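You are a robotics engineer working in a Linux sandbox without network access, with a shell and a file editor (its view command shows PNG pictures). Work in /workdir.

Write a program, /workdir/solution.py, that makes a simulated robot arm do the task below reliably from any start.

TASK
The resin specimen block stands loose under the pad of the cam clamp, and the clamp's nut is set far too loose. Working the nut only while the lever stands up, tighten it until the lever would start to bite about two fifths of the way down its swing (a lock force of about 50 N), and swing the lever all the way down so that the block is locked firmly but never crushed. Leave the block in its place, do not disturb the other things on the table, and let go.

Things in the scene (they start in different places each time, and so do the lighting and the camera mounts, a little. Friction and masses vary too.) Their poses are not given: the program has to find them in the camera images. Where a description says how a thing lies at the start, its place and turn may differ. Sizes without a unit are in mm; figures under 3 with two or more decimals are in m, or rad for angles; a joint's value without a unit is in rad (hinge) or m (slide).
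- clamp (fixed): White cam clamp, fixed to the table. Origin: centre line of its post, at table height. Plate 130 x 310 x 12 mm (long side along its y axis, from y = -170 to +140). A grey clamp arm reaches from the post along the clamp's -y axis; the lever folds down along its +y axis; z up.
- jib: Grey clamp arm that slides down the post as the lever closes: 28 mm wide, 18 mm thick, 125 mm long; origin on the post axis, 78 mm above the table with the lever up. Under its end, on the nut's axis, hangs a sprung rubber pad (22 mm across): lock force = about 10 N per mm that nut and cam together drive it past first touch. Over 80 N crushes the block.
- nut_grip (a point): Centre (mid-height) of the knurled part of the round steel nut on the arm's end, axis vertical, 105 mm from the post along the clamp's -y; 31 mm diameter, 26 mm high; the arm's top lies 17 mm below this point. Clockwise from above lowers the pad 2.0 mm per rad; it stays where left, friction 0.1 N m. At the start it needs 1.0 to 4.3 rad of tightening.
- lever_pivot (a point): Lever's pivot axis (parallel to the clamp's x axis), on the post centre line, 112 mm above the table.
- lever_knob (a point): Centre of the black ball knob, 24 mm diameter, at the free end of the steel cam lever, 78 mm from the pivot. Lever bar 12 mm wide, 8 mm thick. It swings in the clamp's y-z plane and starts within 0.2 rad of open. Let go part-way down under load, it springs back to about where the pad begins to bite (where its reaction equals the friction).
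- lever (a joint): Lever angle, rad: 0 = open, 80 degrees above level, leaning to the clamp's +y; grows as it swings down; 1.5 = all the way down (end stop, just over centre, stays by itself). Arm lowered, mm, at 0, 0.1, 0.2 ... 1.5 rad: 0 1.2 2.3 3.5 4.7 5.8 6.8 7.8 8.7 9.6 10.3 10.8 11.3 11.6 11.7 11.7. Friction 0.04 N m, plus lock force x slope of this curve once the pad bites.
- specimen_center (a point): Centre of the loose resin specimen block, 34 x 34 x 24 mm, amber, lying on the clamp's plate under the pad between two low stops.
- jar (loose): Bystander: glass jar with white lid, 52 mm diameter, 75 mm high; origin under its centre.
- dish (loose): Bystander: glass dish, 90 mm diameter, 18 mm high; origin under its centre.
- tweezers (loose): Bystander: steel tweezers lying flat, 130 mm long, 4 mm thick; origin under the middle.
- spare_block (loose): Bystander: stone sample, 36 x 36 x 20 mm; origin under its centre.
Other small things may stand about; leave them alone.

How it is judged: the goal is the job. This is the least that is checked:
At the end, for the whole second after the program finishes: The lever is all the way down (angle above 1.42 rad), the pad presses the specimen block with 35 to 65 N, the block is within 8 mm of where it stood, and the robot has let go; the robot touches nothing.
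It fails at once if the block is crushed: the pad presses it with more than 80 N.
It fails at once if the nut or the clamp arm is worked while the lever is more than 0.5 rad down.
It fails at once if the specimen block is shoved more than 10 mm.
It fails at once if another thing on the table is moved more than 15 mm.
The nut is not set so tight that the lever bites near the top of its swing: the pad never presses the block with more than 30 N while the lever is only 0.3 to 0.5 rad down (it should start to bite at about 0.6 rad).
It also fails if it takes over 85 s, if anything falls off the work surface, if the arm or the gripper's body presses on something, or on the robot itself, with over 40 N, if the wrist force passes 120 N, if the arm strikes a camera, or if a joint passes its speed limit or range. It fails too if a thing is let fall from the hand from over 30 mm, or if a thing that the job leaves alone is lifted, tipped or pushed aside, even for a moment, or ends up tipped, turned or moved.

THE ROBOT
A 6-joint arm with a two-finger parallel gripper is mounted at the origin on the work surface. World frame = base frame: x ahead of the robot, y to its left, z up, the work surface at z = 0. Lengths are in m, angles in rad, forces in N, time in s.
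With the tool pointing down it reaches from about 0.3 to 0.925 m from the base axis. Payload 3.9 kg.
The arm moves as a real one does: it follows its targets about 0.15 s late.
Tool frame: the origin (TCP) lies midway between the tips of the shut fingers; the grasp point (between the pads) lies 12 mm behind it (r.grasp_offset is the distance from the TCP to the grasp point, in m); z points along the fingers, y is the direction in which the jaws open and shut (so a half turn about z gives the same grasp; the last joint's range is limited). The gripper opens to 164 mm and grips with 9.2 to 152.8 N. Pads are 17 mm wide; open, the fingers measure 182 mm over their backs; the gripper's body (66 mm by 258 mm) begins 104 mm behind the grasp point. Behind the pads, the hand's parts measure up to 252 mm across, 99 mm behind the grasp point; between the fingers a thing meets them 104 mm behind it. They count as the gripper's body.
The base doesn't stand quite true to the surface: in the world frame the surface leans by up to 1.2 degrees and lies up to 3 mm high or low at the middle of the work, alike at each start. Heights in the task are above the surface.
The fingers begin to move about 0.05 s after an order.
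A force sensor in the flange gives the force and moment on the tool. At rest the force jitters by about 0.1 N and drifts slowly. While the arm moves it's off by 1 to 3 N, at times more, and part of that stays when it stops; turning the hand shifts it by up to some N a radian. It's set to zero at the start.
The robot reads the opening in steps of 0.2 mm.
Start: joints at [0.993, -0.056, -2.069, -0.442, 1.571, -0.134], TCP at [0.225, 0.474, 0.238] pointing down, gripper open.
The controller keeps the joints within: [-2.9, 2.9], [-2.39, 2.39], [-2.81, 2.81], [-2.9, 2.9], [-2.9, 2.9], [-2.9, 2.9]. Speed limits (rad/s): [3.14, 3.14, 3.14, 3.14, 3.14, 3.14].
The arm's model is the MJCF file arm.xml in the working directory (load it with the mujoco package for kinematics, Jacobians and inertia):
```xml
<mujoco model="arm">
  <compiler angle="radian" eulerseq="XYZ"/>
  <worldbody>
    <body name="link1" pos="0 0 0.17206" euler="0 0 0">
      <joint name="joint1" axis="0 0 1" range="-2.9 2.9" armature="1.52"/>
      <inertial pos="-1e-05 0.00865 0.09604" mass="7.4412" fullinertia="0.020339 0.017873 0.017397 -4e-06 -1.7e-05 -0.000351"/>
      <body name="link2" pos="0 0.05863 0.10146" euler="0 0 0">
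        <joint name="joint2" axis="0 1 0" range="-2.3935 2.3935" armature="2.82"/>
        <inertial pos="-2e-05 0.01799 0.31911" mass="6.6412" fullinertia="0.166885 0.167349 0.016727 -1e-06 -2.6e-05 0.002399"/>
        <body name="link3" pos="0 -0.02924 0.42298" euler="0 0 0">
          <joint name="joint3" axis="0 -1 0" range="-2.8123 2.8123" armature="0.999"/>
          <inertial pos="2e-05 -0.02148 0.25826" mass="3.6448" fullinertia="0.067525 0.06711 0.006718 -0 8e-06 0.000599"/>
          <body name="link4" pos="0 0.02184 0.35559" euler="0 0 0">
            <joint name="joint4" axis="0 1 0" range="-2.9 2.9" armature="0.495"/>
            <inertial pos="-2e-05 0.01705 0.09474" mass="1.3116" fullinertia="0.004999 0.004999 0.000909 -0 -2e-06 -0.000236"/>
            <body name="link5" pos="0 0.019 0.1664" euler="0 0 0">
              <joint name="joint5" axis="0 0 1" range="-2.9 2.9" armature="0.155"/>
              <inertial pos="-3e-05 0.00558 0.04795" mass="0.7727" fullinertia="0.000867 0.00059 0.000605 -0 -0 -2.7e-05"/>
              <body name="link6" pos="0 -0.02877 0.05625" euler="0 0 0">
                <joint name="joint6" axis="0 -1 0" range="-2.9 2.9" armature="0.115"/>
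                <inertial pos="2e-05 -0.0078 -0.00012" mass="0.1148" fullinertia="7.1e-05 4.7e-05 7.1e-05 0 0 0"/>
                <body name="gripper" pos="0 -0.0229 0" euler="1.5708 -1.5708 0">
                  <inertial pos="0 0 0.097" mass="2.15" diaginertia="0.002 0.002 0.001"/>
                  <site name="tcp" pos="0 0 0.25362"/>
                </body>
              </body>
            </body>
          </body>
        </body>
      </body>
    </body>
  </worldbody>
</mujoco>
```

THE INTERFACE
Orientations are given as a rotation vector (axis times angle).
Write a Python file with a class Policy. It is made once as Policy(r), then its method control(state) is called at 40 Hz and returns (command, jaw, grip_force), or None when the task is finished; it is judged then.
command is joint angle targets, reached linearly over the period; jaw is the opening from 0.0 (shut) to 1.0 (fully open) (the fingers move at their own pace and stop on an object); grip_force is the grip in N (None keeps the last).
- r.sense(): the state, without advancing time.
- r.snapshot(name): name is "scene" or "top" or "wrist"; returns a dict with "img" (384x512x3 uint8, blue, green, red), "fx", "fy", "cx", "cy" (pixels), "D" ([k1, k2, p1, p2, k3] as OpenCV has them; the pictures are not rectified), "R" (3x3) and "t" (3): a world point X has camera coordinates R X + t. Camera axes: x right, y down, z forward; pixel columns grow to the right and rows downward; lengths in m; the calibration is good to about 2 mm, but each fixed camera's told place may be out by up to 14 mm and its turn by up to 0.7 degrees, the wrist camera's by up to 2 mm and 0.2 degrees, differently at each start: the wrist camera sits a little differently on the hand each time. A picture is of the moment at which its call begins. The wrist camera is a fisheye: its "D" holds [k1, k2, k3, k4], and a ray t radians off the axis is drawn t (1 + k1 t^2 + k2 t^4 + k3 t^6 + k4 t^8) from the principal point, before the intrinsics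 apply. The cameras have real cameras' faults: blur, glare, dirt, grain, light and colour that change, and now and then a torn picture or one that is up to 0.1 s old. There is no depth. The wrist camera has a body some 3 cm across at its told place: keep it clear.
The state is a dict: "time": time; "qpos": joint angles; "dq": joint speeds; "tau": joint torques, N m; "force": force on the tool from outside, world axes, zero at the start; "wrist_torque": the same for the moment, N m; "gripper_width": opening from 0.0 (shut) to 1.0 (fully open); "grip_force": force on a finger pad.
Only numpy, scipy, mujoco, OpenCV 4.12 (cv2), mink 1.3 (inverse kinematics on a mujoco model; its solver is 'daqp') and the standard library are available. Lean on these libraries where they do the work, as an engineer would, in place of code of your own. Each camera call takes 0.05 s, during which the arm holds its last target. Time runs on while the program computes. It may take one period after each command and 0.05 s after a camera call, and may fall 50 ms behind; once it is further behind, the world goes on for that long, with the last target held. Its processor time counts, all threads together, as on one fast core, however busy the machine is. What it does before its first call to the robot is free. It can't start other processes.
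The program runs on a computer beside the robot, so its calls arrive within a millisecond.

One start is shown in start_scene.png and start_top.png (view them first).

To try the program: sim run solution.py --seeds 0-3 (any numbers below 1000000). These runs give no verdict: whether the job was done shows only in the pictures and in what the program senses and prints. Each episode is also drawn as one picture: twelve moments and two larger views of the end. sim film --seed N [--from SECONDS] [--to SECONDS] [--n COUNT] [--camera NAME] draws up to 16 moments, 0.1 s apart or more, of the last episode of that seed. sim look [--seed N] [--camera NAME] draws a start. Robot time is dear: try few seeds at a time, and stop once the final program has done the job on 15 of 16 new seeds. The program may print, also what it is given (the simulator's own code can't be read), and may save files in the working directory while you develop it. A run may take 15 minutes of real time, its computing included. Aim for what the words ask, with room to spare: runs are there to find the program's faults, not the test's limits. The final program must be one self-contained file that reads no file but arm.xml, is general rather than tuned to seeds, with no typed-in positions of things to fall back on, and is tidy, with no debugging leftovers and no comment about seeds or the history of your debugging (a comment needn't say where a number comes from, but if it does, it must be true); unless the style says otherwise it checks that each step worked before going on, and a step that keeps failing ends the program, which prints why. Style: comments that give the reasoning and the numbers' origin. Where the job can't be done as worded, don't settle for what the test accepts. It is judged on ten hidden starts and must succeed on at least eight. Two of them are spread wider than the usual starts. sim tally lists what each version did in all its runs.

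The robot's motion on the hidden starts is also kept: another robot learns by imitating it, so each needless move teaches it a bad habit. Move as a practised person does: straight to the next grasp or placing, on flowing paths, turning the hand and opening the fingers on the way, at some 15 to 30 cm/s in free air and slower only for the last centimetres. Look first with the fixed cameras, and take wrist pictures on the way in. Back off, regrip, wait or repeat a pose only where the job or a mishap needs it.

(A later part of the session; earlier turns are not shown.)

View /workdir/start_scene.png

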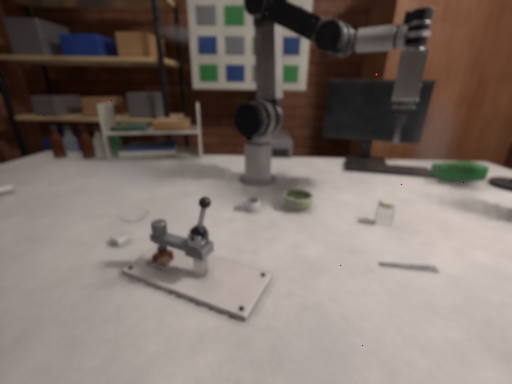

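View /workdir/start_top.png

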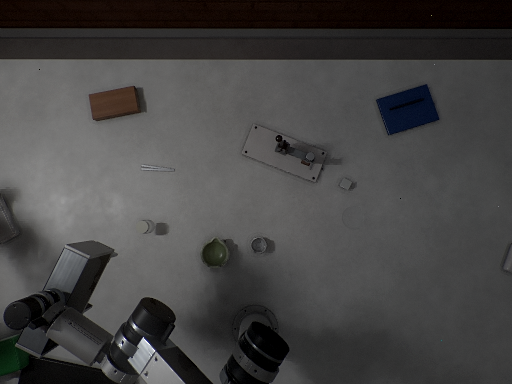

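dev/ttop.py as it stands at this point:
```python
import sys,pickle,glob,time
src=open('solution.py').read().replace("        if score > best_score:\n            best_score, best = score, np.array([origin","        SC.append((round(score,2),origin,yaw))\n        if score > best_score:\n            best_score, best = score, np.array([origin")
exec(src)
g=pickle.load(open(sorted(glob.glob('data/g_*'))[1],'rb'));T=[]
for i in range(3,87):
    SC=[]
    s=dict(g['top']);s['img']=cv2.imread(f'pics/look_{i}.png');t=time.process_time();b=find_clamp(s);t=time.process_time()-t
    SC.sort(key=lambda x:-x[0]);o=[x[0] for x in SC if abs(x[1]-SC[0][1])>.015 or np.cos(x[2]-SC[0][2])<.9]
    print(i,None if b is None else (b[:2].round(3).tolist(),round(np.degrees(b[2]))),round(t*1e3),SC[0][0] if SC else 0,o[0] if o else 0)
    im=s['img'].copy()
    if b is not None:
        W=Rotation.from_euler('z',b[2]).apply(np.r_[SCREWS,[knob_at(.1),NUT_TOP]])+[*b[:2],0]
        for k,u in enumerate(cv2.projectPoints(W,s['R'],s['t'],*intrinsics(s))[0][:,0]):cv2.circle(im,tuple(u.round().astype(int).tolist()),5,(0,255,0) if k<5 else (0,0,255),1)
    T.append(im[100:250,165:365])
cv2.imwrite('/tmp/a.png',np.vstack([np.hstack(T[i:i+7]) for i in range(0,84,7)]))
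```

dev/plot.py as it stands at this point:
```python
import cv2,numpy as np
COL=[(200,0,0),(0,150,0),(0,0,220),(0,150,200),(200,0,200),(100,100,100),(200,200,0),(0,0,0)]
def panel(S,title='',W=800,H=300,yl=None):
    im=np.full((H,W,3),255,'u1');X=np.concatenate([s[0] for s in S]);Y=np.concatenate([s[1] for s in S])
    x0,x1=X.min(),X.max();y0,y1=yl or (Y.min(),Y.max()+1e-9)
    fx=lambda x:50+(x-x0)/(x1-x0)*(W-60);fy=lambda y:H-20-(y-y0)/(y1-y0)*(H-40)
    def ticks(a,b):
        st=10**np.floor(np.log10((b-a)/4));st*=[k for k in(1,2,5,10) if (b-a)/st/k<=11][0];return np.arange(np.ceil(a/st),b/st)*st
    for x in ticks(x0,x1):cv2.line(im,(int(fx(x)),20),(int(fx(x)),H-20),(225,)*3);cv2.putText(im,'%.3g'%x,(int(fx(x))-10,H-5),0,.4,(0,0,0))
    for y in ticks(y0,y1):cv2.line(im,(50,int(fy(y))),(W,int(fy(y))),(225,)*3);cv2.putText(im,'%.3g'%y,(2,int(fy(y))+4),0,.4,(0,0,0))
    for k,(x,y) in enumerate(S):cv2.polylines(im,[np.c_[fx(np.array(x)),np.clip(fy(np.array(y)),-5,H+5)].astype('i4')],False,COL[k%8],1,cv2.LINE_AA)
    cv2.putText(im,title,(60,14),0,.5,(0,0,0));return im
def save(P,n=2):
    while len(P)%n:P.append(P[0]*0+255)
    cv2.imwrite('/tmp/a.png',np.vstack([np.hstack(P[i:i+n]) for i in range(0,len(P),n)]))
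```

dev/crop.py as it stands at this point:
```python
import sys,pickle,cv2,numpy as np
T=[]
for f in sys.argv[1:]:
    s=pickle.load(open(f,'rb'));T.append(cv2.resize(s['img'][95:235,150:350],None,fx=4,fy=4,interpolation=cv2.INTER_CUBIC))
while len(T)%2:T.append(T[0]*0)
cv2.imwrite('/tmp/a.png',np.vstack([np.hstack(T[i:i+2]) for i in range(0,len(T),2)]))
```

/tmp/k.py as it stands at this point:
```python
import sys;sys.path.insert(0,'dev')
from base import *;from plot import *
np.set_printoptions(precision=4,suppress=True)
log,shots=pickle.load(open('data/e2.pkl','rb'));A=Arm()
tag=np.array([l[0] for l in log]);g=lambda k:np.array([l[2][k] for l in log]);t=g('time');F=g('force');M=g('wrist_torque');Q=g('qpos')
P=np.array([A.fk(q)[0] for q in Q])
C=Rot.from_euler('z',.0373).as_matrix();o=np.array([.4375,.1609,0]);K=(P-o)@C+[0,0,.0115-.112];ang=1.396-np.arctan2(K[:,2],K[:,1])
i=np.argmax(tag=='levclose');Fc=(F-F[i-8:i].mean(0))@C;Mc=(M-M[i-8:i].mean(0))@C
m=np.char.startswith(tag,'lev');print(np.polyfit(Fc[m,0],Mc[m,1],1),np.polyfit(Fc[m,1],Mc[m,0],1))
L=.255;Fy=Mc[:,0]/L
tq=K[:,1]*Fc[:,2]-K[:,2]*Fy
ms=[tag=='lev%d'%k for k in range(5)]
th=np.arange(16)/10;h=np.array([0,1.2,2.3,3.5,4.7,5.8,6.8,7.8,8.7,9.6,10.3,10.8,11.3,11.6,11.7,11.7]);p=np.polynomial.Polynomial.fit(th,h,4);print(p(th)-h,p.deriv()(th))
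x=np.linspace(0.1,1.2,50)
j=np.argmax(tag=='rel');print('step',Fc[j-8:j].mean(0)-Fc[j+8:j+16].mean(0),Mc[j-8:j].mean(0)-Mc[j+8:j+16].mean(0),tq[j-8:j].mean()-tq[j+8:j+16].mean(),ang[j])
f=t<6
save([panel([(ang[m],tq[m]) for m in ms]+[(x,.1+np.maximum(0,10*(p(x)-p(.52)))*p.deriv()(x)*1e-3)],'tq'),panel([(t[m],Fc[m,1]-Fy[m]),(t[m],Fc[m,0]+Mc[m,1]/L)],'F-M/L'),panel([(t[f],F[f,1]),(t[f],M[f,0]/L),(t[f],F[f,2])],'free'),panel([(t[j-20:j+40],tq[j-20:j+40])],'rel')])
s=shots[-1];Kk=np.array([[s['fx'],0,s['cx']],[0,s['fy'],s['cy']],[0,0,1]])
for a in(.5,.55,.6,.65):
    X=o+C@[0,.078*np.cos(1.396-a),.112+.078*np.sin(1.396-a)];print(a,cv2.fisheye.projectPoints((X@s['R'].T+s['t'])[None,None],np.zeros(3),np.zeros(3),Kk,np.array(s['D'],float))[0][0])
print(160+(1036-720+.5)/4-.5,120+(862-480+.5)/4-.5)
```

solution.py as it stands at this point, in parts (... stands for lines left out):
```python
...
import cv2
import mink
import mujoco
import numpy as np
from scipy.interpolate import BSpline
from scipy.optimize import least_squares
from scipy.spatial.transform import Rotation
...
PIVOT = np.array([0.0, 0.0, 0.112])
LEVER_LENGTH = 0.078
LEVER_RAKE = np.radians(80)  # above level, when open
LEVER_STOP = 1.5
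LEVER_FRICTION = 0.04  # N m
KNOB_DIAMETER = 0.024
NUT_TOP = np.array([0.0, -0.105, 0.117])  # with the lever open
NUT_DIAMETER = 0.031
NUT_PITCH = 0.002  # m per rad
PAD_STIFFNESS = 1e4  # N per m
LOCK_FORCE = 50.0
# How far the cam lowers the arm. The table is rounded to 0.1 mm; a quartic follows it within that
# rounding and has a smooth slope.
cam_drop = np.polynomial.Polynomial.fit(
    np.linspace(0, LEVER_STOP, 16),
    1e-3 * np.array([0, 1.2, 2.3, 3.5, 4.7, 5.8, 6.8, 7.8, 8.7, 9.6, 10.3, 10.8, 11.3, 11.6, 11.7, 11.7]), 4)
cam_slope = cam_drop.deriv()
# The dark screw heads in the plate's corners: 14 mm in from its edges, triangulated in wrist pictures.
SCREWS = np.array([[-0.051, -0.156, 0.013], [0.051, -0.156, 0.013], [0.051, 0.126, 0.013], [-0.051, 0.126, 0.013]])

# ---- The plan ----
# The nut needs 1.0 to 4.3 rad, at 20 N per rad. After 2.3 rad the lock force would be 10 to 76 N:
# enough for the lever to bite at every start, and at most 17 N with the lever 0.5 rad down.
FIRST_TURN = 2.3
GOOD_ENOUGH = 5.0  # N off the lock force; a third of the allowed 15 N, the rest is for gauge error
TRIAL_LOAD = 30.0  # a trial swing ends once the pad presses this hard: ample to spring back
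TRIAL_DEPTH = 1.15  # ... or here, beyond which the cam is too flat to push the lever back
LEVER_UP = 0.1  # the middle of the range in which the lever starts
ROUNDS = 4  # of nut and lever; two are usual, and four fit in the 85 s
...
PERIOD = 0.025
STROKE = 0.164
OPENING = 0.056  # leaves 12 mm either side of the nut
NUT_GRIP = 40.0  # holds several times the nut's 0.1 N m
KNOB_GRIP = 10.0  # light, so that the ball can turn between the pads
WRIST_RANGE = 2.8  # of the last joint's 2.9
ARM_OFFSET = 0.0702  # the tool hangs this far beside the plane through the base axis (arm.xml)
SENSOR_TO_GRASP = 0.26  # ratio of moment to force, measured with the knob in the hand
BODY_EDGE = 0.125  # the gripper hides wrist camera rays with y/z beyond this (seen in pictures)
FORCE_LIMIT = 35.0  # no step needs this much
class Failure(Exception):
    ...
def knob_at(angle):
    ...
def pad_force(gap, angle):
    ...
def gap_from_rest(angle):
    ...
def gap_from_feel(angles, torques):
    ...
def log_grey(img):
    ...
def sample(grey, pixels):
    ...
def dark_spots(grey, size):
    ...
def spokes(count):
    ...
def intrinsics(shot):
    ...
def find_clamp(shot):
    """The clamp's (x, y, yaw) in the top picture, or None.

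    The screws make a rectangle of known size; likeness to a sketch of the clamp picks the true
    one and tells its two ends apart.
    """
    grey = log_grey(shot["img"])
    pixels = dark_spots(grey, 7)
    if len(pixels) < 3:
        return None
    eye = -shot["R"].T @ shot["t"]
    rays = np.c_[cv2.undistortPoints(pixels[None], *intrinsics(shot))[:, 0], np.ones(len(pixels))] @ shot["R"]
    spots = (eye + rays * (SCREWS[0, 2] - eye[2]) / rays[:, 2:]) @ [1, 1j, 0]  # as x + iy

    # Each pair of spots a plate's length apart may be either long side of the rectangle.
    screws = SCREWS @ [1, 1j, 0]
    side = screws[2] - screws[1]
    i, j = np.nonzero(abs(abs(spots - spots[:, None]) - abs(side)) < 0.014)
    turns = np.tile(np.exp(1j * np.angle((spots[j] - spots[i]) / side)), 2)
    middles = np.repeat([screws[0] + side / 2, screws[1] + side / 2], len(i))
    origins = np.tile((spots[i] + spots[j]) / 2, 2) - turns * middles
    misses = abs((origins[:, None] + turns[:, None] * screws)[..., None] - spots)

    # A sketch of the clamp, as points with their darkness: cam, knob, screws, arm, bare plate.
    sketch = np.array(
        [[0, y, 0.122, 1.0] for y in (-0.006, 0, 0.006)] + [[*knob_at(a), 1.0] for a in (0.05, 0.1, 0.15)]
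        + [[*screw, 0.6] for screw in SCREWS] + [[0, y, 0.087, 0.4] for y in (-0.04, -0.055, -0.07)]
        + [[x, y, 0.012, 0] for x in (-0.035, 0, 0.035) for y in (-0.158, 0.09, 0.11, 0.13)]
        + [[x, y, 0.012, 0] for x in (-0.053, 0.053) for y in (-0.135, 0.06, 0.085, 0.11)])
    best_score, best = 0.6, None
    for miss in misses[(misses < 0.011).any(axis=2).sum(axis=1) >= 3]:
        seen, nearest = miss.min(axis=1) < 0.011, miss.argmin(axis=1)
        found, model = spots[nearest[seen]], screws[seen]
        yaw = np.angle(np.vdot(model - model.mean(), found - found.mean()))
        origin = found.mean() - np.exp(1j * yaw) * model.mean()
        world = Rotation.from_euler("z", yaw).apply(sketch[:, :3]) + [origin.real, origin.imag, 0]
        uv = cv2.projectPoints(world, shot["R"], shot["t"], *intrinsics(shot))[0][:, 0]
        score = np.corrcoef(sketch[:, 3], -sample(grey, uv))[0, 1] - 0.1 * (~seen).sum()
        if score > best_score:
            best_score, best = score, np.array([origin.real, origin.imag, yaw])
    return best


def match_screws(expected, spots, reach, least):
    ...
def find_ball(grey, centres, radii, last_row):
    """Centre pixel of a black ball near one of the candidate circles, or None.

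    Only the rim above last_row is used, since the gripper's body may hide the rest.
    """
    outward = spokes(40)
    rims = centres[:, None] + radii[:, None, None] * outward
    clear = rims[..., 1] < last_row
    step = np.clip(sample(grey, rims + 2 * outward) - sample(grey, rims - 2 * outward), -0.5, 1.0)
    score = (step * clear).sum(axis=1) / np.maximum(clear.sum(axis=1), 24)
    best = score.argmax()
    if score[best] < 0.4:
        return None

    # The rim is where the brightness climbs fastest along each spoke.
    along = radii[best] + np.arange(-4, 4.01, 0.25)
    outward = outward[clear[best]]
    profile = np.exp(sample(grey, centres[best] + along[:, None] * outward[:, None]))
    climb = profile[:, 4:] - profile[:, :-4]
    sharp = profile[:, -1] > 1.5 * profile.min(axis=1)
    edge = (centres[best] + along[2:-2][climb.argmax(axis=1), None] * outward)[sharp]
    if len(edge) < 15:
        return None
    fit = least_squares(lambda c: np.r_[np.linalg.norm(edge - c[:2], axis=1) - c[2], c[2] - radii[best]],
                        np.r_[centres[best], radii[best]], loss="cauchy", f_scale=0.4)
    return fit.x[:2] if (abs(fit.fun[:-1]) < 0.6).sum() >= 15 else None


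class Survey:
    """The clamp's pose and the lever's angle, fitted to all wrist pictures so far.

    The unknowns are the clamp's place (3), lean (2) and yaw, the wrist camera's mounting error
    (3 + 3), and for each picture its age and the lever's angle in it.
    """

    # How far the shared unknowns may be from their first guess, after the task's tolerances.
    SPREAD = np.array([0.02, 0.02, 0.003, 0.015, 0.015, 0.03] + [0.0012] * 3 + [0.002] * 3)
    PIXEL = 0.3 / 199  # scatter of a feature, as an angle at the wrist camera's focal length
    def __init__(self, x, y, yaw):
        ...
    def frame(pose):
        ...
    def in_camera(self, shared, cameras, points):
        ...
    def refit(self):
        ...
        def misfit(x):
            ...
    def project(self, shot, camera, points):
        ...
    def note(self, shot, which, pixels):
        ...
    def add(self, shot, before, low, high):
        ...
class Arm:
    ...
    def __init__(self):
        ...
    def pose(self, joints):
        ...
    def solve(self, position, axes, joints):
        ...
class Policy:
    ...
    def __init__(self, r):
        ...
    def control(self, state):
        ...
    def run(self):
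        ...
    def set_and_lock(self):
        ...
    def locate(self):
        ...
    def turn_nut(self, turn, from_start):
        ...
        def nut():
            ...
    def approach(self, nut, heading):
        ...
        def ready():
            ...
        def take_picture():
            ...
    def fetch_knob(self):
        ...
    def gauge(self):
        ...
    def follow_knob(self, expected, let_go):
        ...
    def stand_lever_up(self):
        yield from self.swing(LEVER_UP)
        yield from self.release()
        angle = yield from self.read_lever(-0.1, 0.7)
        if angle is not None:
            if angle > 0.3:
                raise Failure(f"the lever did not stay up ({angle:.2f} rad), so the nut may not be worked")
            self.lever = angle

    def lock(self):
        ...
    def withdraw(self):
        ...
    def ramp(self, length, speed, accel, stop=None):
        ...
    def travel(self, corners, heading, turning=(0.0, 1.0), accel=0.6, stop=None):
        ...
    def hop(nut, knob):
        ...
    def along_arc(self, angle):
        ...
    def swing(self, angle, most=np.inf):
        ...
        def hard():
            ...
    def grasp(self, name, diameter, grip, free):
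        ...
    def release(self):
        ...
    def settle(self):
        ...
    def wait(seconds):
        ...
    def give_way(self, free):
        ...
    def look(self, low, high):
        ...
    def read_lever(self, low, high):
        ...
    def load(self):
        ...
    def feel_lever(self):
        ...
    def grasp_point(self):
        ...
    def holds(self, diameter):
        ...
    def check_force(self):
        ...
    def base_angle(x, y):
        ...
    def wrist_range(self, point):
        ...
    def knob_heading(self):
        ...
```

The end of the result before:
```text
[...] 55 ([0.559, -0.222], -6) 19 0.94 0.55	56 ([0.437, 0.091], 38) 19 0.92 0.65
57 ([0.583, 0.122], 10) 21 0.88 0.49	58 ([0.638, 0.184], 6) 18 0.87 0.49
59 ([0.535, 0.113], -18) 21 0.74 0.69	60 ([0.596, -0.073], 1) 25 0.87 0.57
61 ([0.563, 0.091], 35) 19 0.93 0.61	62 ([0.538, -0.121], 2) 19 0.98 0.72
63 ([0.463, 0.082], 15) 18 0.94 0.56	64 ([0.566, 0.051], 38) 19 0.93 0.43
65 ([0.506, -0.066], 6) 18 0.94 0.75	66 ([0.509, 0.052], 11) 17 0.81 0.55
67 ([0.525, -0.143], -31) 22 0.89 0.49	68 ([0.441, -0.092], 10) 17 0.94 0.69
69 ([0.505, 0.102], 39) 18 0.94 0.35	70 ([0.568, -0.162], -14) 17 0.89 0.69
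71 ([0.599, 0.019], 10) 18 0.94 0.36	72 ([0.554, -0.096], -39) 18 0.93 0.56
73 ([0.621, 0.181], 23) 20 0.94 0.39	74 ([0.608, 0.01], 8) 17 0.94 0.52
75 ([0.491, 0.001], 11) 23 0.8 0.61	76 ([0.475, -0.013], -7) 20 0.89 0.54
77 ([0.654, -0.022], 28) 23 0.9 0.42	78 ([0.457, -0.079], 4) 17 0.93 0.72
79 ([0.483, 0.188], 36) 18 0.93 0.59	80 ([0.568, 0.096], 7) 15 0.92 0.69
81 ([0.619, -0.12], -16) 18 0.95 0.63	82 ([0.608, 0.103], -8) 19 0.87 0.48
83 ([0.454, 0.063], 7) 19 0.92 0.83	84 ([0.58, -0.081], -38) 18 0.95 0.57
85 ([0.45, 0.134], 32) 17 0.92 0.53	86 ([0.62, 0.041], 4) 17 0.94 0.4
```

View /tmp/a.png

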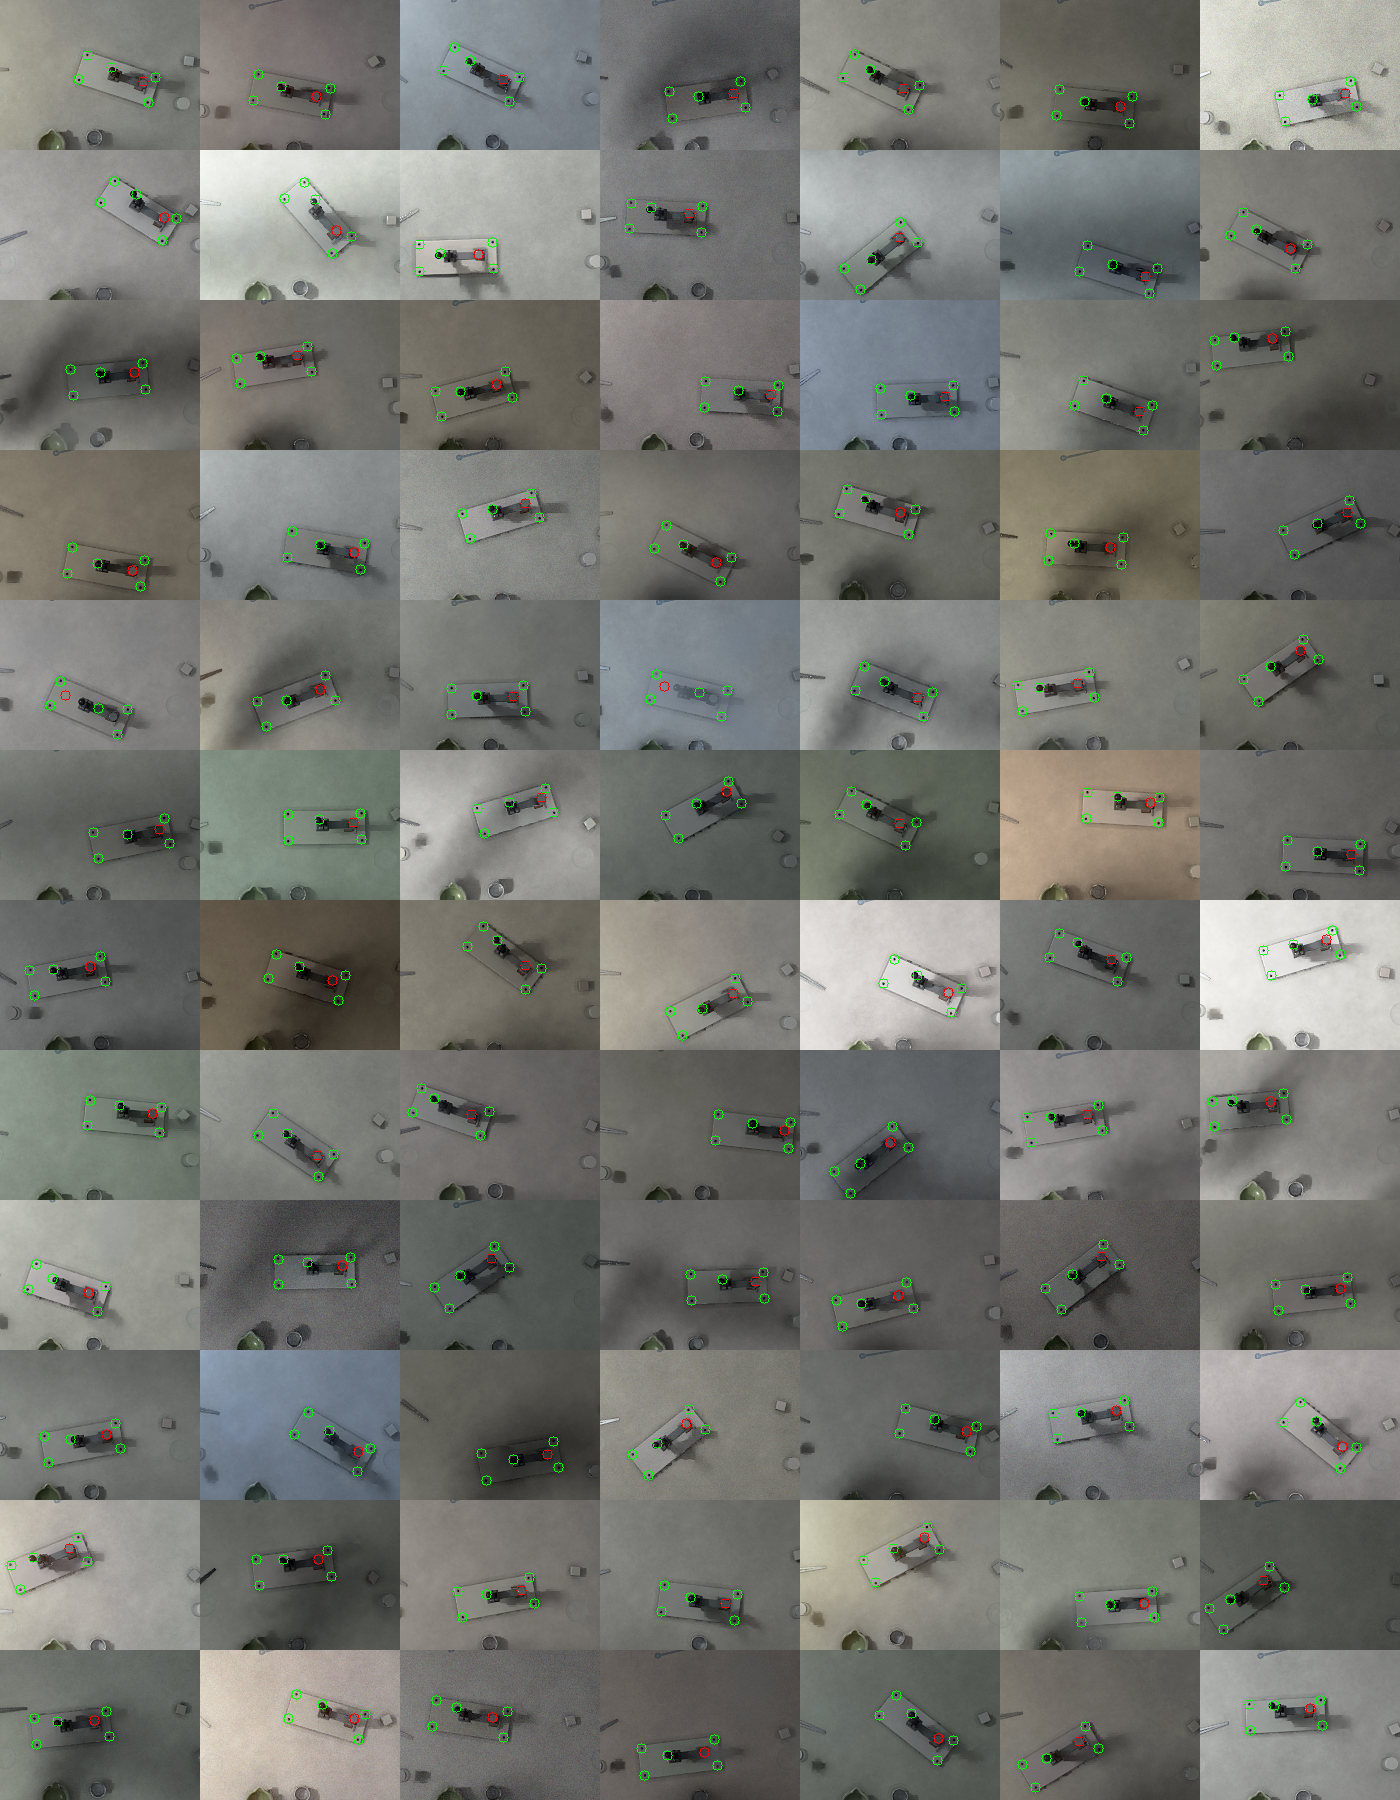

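```bash
cd /workdir; python - <<'E'
s=open('solution.py').read()
s=s.replace('''    best_score, best = 0.6, None
''','''    # The patch around the nut is full of edges, while its twin at the plate's other end is bare.
    patches = [[x, y + end, 0.09] for end in (-0.11, 0.085) for x in (-0.015, 0, 0.015) for y in (-0.015, 0, 0.015)]
    edges = cv2.morphologyEx(grey, cv2.MORPH_GRADIENT, np.ones((3, 3)))
    best_score, best = 0.6, None
''')
s=s.replace('''apply(sketch[:, :3]) +''','''apply(np.r_[patches, sketch[:, :3]]) +''')
s=s.replace('''        score = np.corrcoef(sketch[:, 3], -sample(grey, uv))[0, 1] - 0.1 * (~seen).sum()
''','''        nut_end, bare_end = sample(edges, uv[:len(patches)]).reshape(2, -1).mean(axis=1) + 0.01
        likeness = np.corrcoef(sketch[:, 3], -sample(grey, uv[len(patches):]))[0, 1]
        score = likeness + 0.3 * (nut_end - bare_end) / (nut_end + bare_end) - 0.1 * (~seen).sum()
''')
open('solution.py','w').write(s)
E
python dev/ttop.py > /tmp/o; awk '{print $(NF-1)-$NF, $0}' /tmp/o | sort -n | head -5; awk '{print $(NF-1), $0}' /tmp/o | sort -n | head -3; grep -E "1[0-9][0-9]\)|None" /tmp/o
cat > dev/wrap.py <<'E'

import pickle, time, os
_P=Policy
class Rec:
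    def __init__(s,r,own): s.r=r;s.own=own;s.grasp_offset=r.grasp_offset
    def sense(s): return s.r.sense()
    def snapshot(s,n):
        st=s.r.sense();x=s.r.snapshot(n);s.own.shots.append(dict(x,name=n,state=st));return x
class Policy(_P):
    def __init__(s,r):
        s.shots=[];s.log=[];s.looks=[];s.tag='';s.swings=[];super().__init__(Rec(r,s))
    def control(s,st):
        out=super().control(st)
        if out is None:
            n='data/r_%d.pkl'%(time.time_ns()%10**12);print(n, 'pose',np.round(s.survey.shared*1e3,1).tolist() if s.survey else None)
            pickle.dump(dict(log=s.log,shots=s.shots,looks=s.looks,swings=s.swings,shared=s.survey and s.survey.shared,guess=s.survey and s.survey.guess,marks=s.survey and s.survey.marks),open(n,'wb'))
        else: s.log.append(dict(st,cmd=out[0].copy(),point=s.point.copy(),heading=s.heading,lever=s.lever,pose=s.pose.copy(),tag=s.tag,zero=s.zero))
        return out
    def look(s,lo,hi):
        t=time.process_time();n=len(s.survey.marks);a=super().look(lo,hi);t=time.process_time()-t
        s.looks.append((len(s.shots)-1,lo,hi,a,s.survey.shared.copy()))
        print('  look t=%.2f'%s.state['time'],a if a is None else round(a,3),'marks',len(s.survey.marks)-n,'age',np.round(s.survey.own[-1:,0],2),np.round(s.survey.shared[:6]*1e3,1),'%dms'%(t*1e3));return a
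    def swing(s,angle,most=np.inf):
        i=len(s.log);a=s.lever;p=s.point-knob_at(a);g=yield from super().swing(angle,most);s.swings.append((i,len(s.log)))
        print('  swing %.2f -> %.2f felt lock %.0f'%(a,s.lever,pad_force(g,1.5)),'offset',np.round(p*1e3,1),np.round((s.point-knob_at(s.lever))*1e3,1));return g
    def turn_nut(s,turn,from_start):
        yield from super().turn_nut(turn,from_start);print('  nut %.2f t=%.1f'%(turn,s.state['time']),np.round((s.point-NUT_TOP)*1e3,1))
E
cat solution.py dev/wrap.py > dev/t.py; sim run dev/t.py --seeds 12
```

```text
0.39 34 ([0.505, 0.028], -13) 24 1.04 0.65
0.42 10 ([0.647, -0.167], -32) 24 1.12 0.7
0.45 76 ([0.475, -0.013], -7) 23 1.16 0.71
0.5 31 ([0.461, 0.027], -23) 24 1.04 0.54
0.5 59 ([0.535, 0.113], -18) 20 1.0 0.5
1.0 59 ([0.535, 0.113], -18) 20 1.0 0.5
1.04 31 ([0.461, 0.027], -23) 24 1.04 0.54
1.04 34 ([0.505, 0.028], -13) 24 1.04 0.65
seed 12: ran (20.42 s)
  peaks (forces smoothed over 0.04 s; joint_speed as a share of its limit): {'wrist_N': 14.27, 'joint_speed': 0.71}
  printed:
      look t=1.90 None marks 0 age [] [438.2 171.4   0.    0.    0.   40.3] 11ms
      look t=2.15 0.238 marks 4 age [0.04] [435.1 159.6  -1.1  15.6  -1.9  30.3] 28ms
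      look t=2.40 0.172 marks 5 age [-0.09] [437.3 158.5  -2.5  -2.   -8.1  36.2] 22ms
      look t=2.65 0.177 marks 3 age [-0.06] [436.6 160.3  -2.2  -5.8  -6.1  34.6] 25ms
      look t=3.08 0.147 marks 3 age [-0.2] [436.7 161.5  -1.8 -12.3  -5.9  34.4] 25ms
      nut 2.30 t=5.9 [ 2.5 -0.2 -4.7]
      swing 0.17 -> 1.11 felt lock 60 offset [0. 0. 0.] [-2.4  1.4  1. ]
      look t=10.10 0.488 marks 3 age [0.08] [435.6 161.1  -1.3  -4.6  -5.5  35. ] 48ms
    The lever rests at 0.49 rad: lock force 64 N
      swing 0.49 -> 0.10 felt lock 0 offset [-2.4  0.   0. ] [-0.6 -0.1 -0.1]
      look t=11.53 None marks 2 age [-0.02] [435.8 160.8  -0.8  -0.5  -6.2  35.3] 26ms
      look t=11.60 None marks 2 age [0.02] [ 4.360e+02  1.606e+02 -4.000e-01  4.100e+00 -6.600e+00  3.560e+01] 43ms
      nut -0.71 t=14.6 [ 1.8 -0.8 -4.7]
      swing 0.10 -> 1.52 felt lock 47 offset [0. 0. 0.] [-0.8  0.5  0.2]
      look t=18.35 1.601 marks 3 age [-0.] [ 4.359e+02  1.607e+02 -0.000e+00 -1.000e-01 -7.200e+00  3.560e+01] 26ms
    Locked: the lever stays at 1.60 rad
    data/r_648158201710.pkl pose [435.9, 160.7, -0.0, -0.1, -7.2, 35.6, 0.2, 1.0, 0.3, 0.9, -1.7, 1.8]
seed 12 drawn, picture: /workdir/pics/film_6_12.png
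1 run
```

```bash
cd /workdir; cat > dev/show.py <<'E'
import sys,pickle;sys.path.insert(0,'.');sys.path.insert(0,'dev')
from solution import *
np.set_printoptions(precision=2,suppress=True,linewidth=200)
def replay(d,draw=None):
    A=Arm();S=Survey(*d['guess'][[0,1,5]]);out=[]
    for i,lo,hi,a,_ in d['looks']:
        s=d['shots'][i];st=s['state'];cam=np.c_[s['R'],s['t']];n=len(S.marks)
        mv=A.pose(st['qpos'])@np.linalg.inv(A.pose(st['qpos']-.1*st['dq']))
        a=S.add(s,cam@mv,lo,hi);out.append((s,n,len(S.marks),a))
    return S,out
if __name__=='__main__':
  T=[]
  for f in sys.argv[1:]:
    d=pickle.load(open(f,'rb'));S,out=replay(d);print(f,S.shared*1e3)
    for s,n,m,a in out:
        im=cv2.resize(s['img'][110:240,150:350],None,fx=2.4,fy=2.4,interpolation=cv2.INTER_CUBIC);im=cv2.convertScaleAbs(im,alpha=150/np.median(im));txt=[]
        for mk in S.marks[n:m]:
            p=int(mk[0]);w=int(mk[1]);c=S.cameras[p];cam=c[0]+S.own[p,0]*(c[1]-c[0])
            u=cv2.fisheye.projectPoints(mk[None,None,2:].copy(),np.zeros(3),np.zeros(3),*intrinsics(s))[0][0,0]
            e,dist,_=S.project(s,cam,np.array([knob_at(S.own[p,1]) if w<0 else SCREWS[w]]));txt.append('%d:%s'%(w,u-e[0]))
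            cv2.circle(im,tuple((((u-[150,110]+.5)*2.4-.5)*16).astype(int).tolist()),int(16*(2.4*199*.012/dist[0] if w<0 else 10)),(0,255,0),1,cv2.LINE_AA,4)
        print('%.2f'%s['state']['time'],a and round(a,3),S.own[p] if m>n else '',*txt);cv2.putText(im,'%.2f %s'%(s['state']['time'],a and round(a,2)),(5,15),0,.5,(0,0,255));T.append(im)
  while len(T)%4:T.append(T[0]*0)
  cv2.imwrite('/tmp/a.png',np.vstack([np.hstack(T[i:i+4]) for i in range(0,len(T),4)]))
E
python dev/show.py data/r_648158201710.pkl
```

View /tmp/a.png

```text
data/r_648158201710.pkl [435.88 160.68  -0.    -0.08  -7.19  35.62   0.23   1.02   0.27   0.95  -1.71   1.82]
1.85 None 
2.10 0.238 [0.01 0.18] 0:[ 0.   -0.58] 2:[-0.21  0.38] 3:[-0.91 -0.17] -1:[-0.19 -0.36]
2.35 0.172 [0.03 0.18] 0:[ 0.31 -0.4 ] 1:[0.82 0.9 ] 2:[0.14 0.49] 3:[-0.64 -0.16] -1:[-0.08 -0.16]
2.60 0.177 [0.05 0.19] 0:[ 0.2  -0.25] 3:[-0.39 -0.12] -1:[0.18 0.35]
3.02 0.147 [0.02 0.18] 0:[ 0.45 -0.34] 3:[-0.55 -0.08] -1:[0.24 0.43]
10.05 0.488 [0.06 0.51] 2:[ 0.64 -0.05] 3:[-0.54  0.15] -1:[-0.12 -0.  ]
11.47 None [-0.02  0.3 ] 2:[0.78 0.07] 3:[-0.38  0.15]
11.55 None [0.01 0.3 ] 2:[ 0.77 -0.01] 3:[-0.37  0.07]
18.30 1.601 [-0.   1.6] 2:[ 0.86 -0.01] 3:[-0.45  0.08] -1:[-0.24 -0.17]
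```

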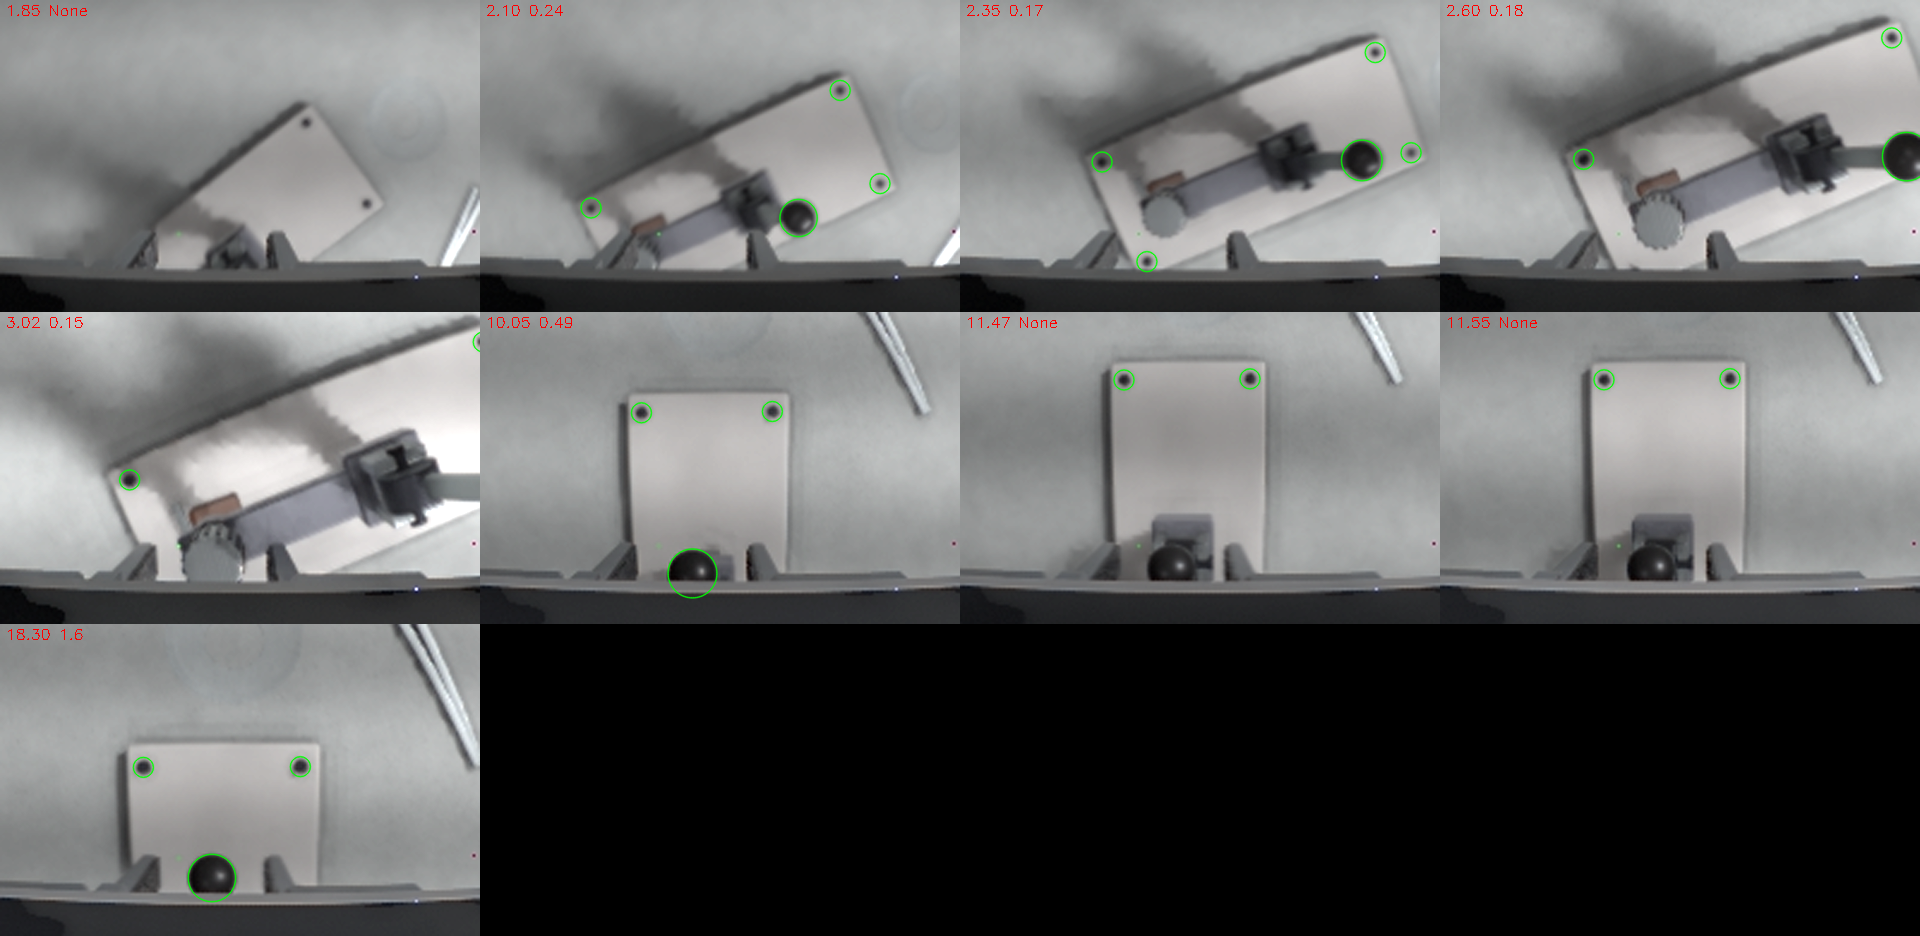

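```bash
cd /workdir; cat > /tmp/k.py <<'E'
import sys,pickle;sys.path.insert(0,'dev')
from show import *
import solution
d=pickle.load(open('data/r_648158201710.pkl','rb'));S,out=replay(d)
for i in (3,5,7,9):
    s=pickle.load(open('data/e1_%02d.pkl'%i,'rb'));print(S.add(s,np.c_[s['R'],s['t']],0,.3))
for s in pickle.load(open('data/e2.pkl','rb'))[1][::3]: print(S.add(s,np.c_[s['R'],s['t']],0.3,1.3))
picture,which=S.marks[:,:2].T.astype(int);now,before=S.cameras[picture,0],S.cameras[picture,1];ang=S.own[:,1].copy()
init=[0,1,2,3,8,9,10,11]
def misfit(x):
    g=x[-4:];own=x[12:-4].reshape(-1,2).copy();own[init,1]=own[0,1]
    SC=np.array([[-g[0],g[2]-g[1],g[3]],[g[0],g[2]-g[1],g[3]],[g[0],g[2]+g[1],g[3]],[-g[0],g[2]+g[1],g[3]]])
    pts=np.where(which[:,None]<0,knob_at(own[picture,1]),SC[which])
    seen=S.in_camera(x[:12],now+own[picture,0,None,None]*(before-now),pts)
    off=seen/np.linalg.norm(seen,axis=1,keepdims=True)-S.marks[:,2:]
    return np.r_[off.ravel()/S.PIXEL,(x[:12]-S.guess)/S.SPREAD,own[:,0]/.3,x[13:-4:2]-ang,(g[2]+.015)/.0001,(g[3]-.013)/.001]
r=least_squares(misfit,np.r_[S.shared,S.own.ravel(),.052,.142,-.015,.013],loss='soft_l1',x_scale='jac')
sd=np.sqrt(np.diag(np.linalg.inv(r.jac.T@r.jac)))
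print(r.x[:12]*1e3,sd[:12]*1e3,r.x[-4:]*1e3,sd[-4:]*1e3,r.x[12:-4].reshape(-1,2).T,sep='\n');print(np.c_[picture,which,r.fun[:3*len(which)].reshape(-1,3)[:,:2]*.3].T)
E
python /tmp/k.py
```

```text
0.16928882172578125
0.19674077109818902
0.18123628189313126
None
1.2162258223342437
None
0.5871380395743974
[436.95 160.32   0.19  -4.66 -10.47  43.82   0.71  -0.22  -1.4   -0.12  -3.29   7.43]
[0.18 0.19 0.6  2.47 1.37 1.35 0.48 0.47 0.64 1.15 1.25 1.27]
[ 52.06 139.85 -14.99  12.87]
[0.15 0.21 0.1  0.53]
[[-0.01  0.02  0.02  0.08 -0.03  0.    0.   -0.    0.    0.   -0.    0.    0.   -0.    0.  ]
 [ 0.16  0.18  0.2   0.2   0.49  0.3   0.3   1.53  0.16  0.18  0.18  0.15  1.19  0.8   0.57]]
[[ 0.    0.    0.    0.    1.    1.    1.    1.    1.    2.    2.    2.    3.    3.    3.    4.    4.    4.    5.    5.    6.    6.    7.    7.    7.    8.    8.    8.    8.    9.    9.    9.
   9.    9.   10.   10.   10.   10.   10.   11.   11.   11.   11.   12.   12.   12.   13.   13.   14.   14.   14.  ]
 [ 0.    2.    3.   -1.    0.    1.    2.    3.   -1.    0.    3.   -1.    0.    3.   -1.    2.    3.   -1.    2.    3.    2.    3.    2.    3.   -1.    1.    2.    3.   -1.    0.    1.    2.
   3.   -1.    0.    1.    2.    3.   -1.    0.    1.    2.    3.    2.    3.   -1.    2.    3.    2.    3.   -1.  ]
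 [ 0.03  0.18  0.41 -0.05 -0.14 -0.11 -0.13  0.14  0.16 -0.03  0.01 -0.07 -0.18 -0.09  0.01  0.14  0.11  0.04  0.05  0.04  0.06  0.04  0.01 -0.17 -0.11 -0.07 -0.01 -0.06 -0.22  0.09 -0.06  0.16
  -0.63 -0.04  0.05 -0.11  0.13 -0.04  0.38 -0.13 -0.14  0.19  0.03  0.08 -0.03 -0.27  0.12 -0.08  0.08  0.05  0.23]
 [ 0.14  0.08 -0.22  0.28  0.18 -0.07  0.13 -0.12  0.21  0.04 -0.22  0.08  0.06 -0.24 -0.17  0.08  0.01  0.   -0.03  0.01  0.05  0.09  0.1   0.15 -0.05 -0.11 -0.13 -0.12 -0.41 -0.25  0.19 -0.08
   1.07  0.1  -0.13  0.21 -0.06 -0.11  0.06 -0.51  0.17  0.09 -0.3  -0.06  0.08 -0.03  0.13  0.06 -0.14 -0.05  0.01]]
```

```bash
cd /workdir; python - <<'E'
s=open('solution.py').read()
s=s.replace('''# The dark screw heads in the plate's corners: 14 mm in from its edges, triangulated in wrist pictures.
SCREWS = np.array([[-0.051, -0.156, 0.013], [0.051, -0.156, 0.013], [0.051, 0.126, 0.013], [-0.051, 0.126, 0.013]])''',
'''# The dark screw heads in the plate's corners, 104 by 280 mm apart as triangulated in wrist pictures.
SCREWS = np.array([[-0.052, -0.155, 0.013], [0.052, -0.155, 0.013], [0.052, 0.125, 0.013], [-0.052, 0.125, 0.013]])''')
s=s.replace("[0.002] * 3)","[0.003] * 3)")
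a=s.index("        angle = yield from self.read_lever(-0.1, 0.7)");b=s.index("    def lock(")
s=s[:a]+"\n"+s[b:]
open('solution.py','w').write(s)
E
cat > dev/curves.py <<'E'
import sys,pickle;sys.path.insert(0,'dev')
from show import *;from plot import *
A=Arm()
def curves(d):
    out=[]
    for i,j in d['swings']:
        R=[]
        for l in d['log'][i:j]:
            o,ax=Survey.frame(d['shared'][:6]);_,y,z=(A.pose(l['qpos'])[:3]@[0,0,-.0115,1]-o)@ax-PIVOT
            F,M=(np.r_[l['force'],l['wrist_torque']]-l['zero']).reshape(2,3)@ax
            R.append((LEVER_RAKE-np.arctan2(z,y),y*F[2]-z*M[0]/.26))
        out.append(np.array(R).T)
    return out
if __name__=='__main__':
  P=[]
  for f in sys.argv[1:]:
    d=pickle.load(open(f,'rb'));L=d['log'];g=lambda k:np.array([l[k] for l in L]);t=g('time')
    p=np.array([A.pose(q)[:3,3] for q in g('qpos')]);v=np.linalg.norm(np.gradient(p,t,axis=0),axis=1)
    P+=[panel(curves(d),f,W=600,yl=(-.3,.6)),panel([(t,g('force')[:,i]) for i in range(3)]+[(t,g('wrist_torque')[:,2]*50)],'F, Mz*50',W=600),panel([(t,v*10),(t,g('dq')[:,5]),(t,g('gripper_width')*2)],'v*10, dq6',W=600)]
  save(P,3)
E
cat > dev/e3_.py <<'E'
_Q=Policy
class Policy(_Q):
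    def test(s,depth):
        gap=yield from s.swing(depth);lg=s.lever
        yield from s.release();rests=np.linspace(.2,lg,50)
        yield from s.follow_knob(np.interp(gap,gap_from_rest(rests),rests),lg)
        yield from s.wait(.7);a=yield from s.read_lever(.1,1.3);print('REST from %.2f: %.3f, later %.3f  F=%.1f'%(lg,s.lever,a or 0,pad_force(gap_from_rest(s.lever),1.5)))
        yield from s.grasp('knob',.024,10,np.diag([1,0,0]));yield from s.swing(.1)
    def set_and_lock(s):
        yield from s.turn_nut(2.3,True);yield from s.fetch_knob()
        for d in(.75,1.15,.95): yield from s.test(d)
        for t in(-1,-1,2):
            yield from s.release();yield from s.turn_nut(t,False);yield from s.fetch_knob();yield from s.test(1.15)
E
cat solution.py dev/wrap.py dev/e3_.py > dev/e3.py; sim run dev/e3.py --seeds 12 | tee /tmp/o; python dev/curves.py data/r_648158201710.pkl $(grep -o 'data/r_.*pkl' /tmp/o)
```

View /tmp/a.png

```text
seed 12: ran (52.79 s, 0.07 s of it while the program computed)
  peaks (forces smoothed over 0.04 s; joint_speed as a share of its limit): {'wrist_N': 12.97, 'joint_speed': 0.81}
  printed:
      look t=1.90 None marks 0 age [] [438.2 171.4   0.    0.    0.   40.3] 15ms
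      look t=2.15 0.191 marks 4 age [0.02] [ 4.357e+02  1.599e+02 -2.000e-01  1.700e+00 -6.200e+00  3.400e+01] 47ms
      look t=2.40 0.166 marks 5 age [-0.05] [437.  159.3  -0.8  -3.8  -9.6  37.3] 42ms
      look t=2.65 0.163 marks 3 age [-0.06] [437.2 160.8  -0.5  -5.5 -10.8  37.3] 40ms
      look t=3.08 0.16 marks 3 age [-0.14] [ 4.377e+02  1.616e+02 -1.000e-01 -4.400e+00 -1.230e+01  3.730e+01] 43ms
      nut 2.30 t=5.8 [ 1.8 -0.7 -4.7]
      swing 0.16 -> 0.75 felt lock 62 offset [0. 0. 0.] [-1.1 -0.1 -0. ]
      look t=9.45 0.484 marks 3 age [0.02] [437.2 161.2  -0.   -3.4 -12.   37.6] 37ms
      look t=10.30 0.489 marks 3 age [0.01] [437.1 161.1   0.   -2.6 -11.9  37.7] 45ms
    REST from 0.75: 0.484, later 0.489  F=64.6
      swing 0.48 -> 0.10 felt lock 0 offset [-1.1  0.   0. ] [-0.3 -0.1 -0.1]
      swing 0.10 -> 1.15 felt lock 66 offset [-0.3 -0.1 -0.1] [-0.6  0.2  0.1]
      look t=13.93 0.549 marks 3 age [0.02] [ 4.371e+02  1.611e+02  1.000e-01 -1.800e+00 -1.190e+01  3.780e+01] 42ms
      look t=14.93 0.554 marks 3 age [-0.] [ 4.372e+02  1.611e+02  1.000e-01 -9.000e-01 -1.180e+01  3.780e+01] 35ms
    REST from 1.15: 0.549, later 0.554  F=57.7
      swing 0.55 -> 0.10 felt lock 0 offset [-0.6  0.   0. ] [-0.   0.   0.1]
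      swing 0.10 -> 0.95 felt lock 58 offset [-0.   0.   0.1] [-0.5  0.1  0.1]
      look t=18.27 0.554 marks 3 age [0.06] [ 4.372e+02  1.611e+02  1.000e-01 -3.000e-01 -1.170e+01  3.790e+01] 44ms
      look t=19.18 0.557 marks 3 age [0.] [ 4.372e+02  1.611e+02  2.000e-01  2.000e-01 -1.170e+01  3.800e+01] 56ms
    REST from 0.95: 0.554, later 0.557  F=57.2
      swing 0.55 -> 0.10 felt lock 0 offset [-0.5  0.   0. ] [-0. -0.  0.]
      nut -1.00 t=23.7 [ 1.4 -0.8 -4.7]
      swing 0.10 -> 1.15 felt lock 40 offset [0. 0. 0.] [-1.  -0.5 -0.3]
      look t=27.80 0.782 marks 3 age [-0.] [ 4.372e+02  1.611e+02  2.000e-01  4.000e-01 -1.170e+01  3.800e+01] 51ms
      look t=28.77 0.782 marks 3 age [-0.01] [ 4.372e+02  1.610e+02  2.000e-01  9.000e-01 -1.170e+01  3.810e+01] 54ms
    REST from 1.15: 0.782, later 0.782  F=35.6
      swing 0.78 -> 0.10 felt lock 0 offset [-1.  0.  0.] [ 0.1 -0.  -0. ]
      nut -1.00 t=33.5 [ 1.4 -0.7 -4.7]
      swing 0.10 -> 1.15 felt lock 12 offset [0. 0. 0.] [-0.9 -0.5 -0.3]
      look t=37.23 1.168 marks 3 age [0.01] [ 4.372e+02  1.610e+02  2.000e-01  1.400e+00 -1.160e+01  3.810e+01] 46ms
      look t=38.15 1.17 marks 3 age [0.] [ 4.372e+02  1.610e+02  2.000e-01  1.400e+00 -1.150e+01  3.820e+01] 50ms
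    REST from 1.15: 1.168, later 1.170  F=14.7
      swing 1.17 -> 0.10 felt lock 0 offset [-0.9  0.   0. ] [ 0.3 -0.1 -0. ]
      nut 2.00 t=44.0 [ 1.7  0.4 -4.7]
      swing 0.10 -> 1.15 felt lock 58 offset [0. 0. 0.] [-1.1 -0.5 -0.3]
      look t=48.25 0.567 marks 3 age [0.03] [ 4.372e+02  1.611e+02  2.000e-01  1.200e+00 -1.150e+01  3.810e+01] 53ms
      look t=49.17 0.565 marks 3 age [-0.] [ 4.372e+02  1.611e+02  2.000e-01  1.400e+00 -1.150e+01  3.810e+01] 39ms
    REST from 1.15: 0.567, later 0.565  F=55.8
      swing 0.57 -> 0.10 felt lock 0 offset [-1.1  0.   0. ] [-0.2  0.   0.1]
    data/r_782209539934.pkl pose [437.2, 161.1, 0.2, 1.4, -11.5, 38.1, 0.1, 0.6, 0.1, 1.1, -3.6, 2.2]
seed 12 drawn, picture: /workdir/pics/film_7_12.png
1 run
```

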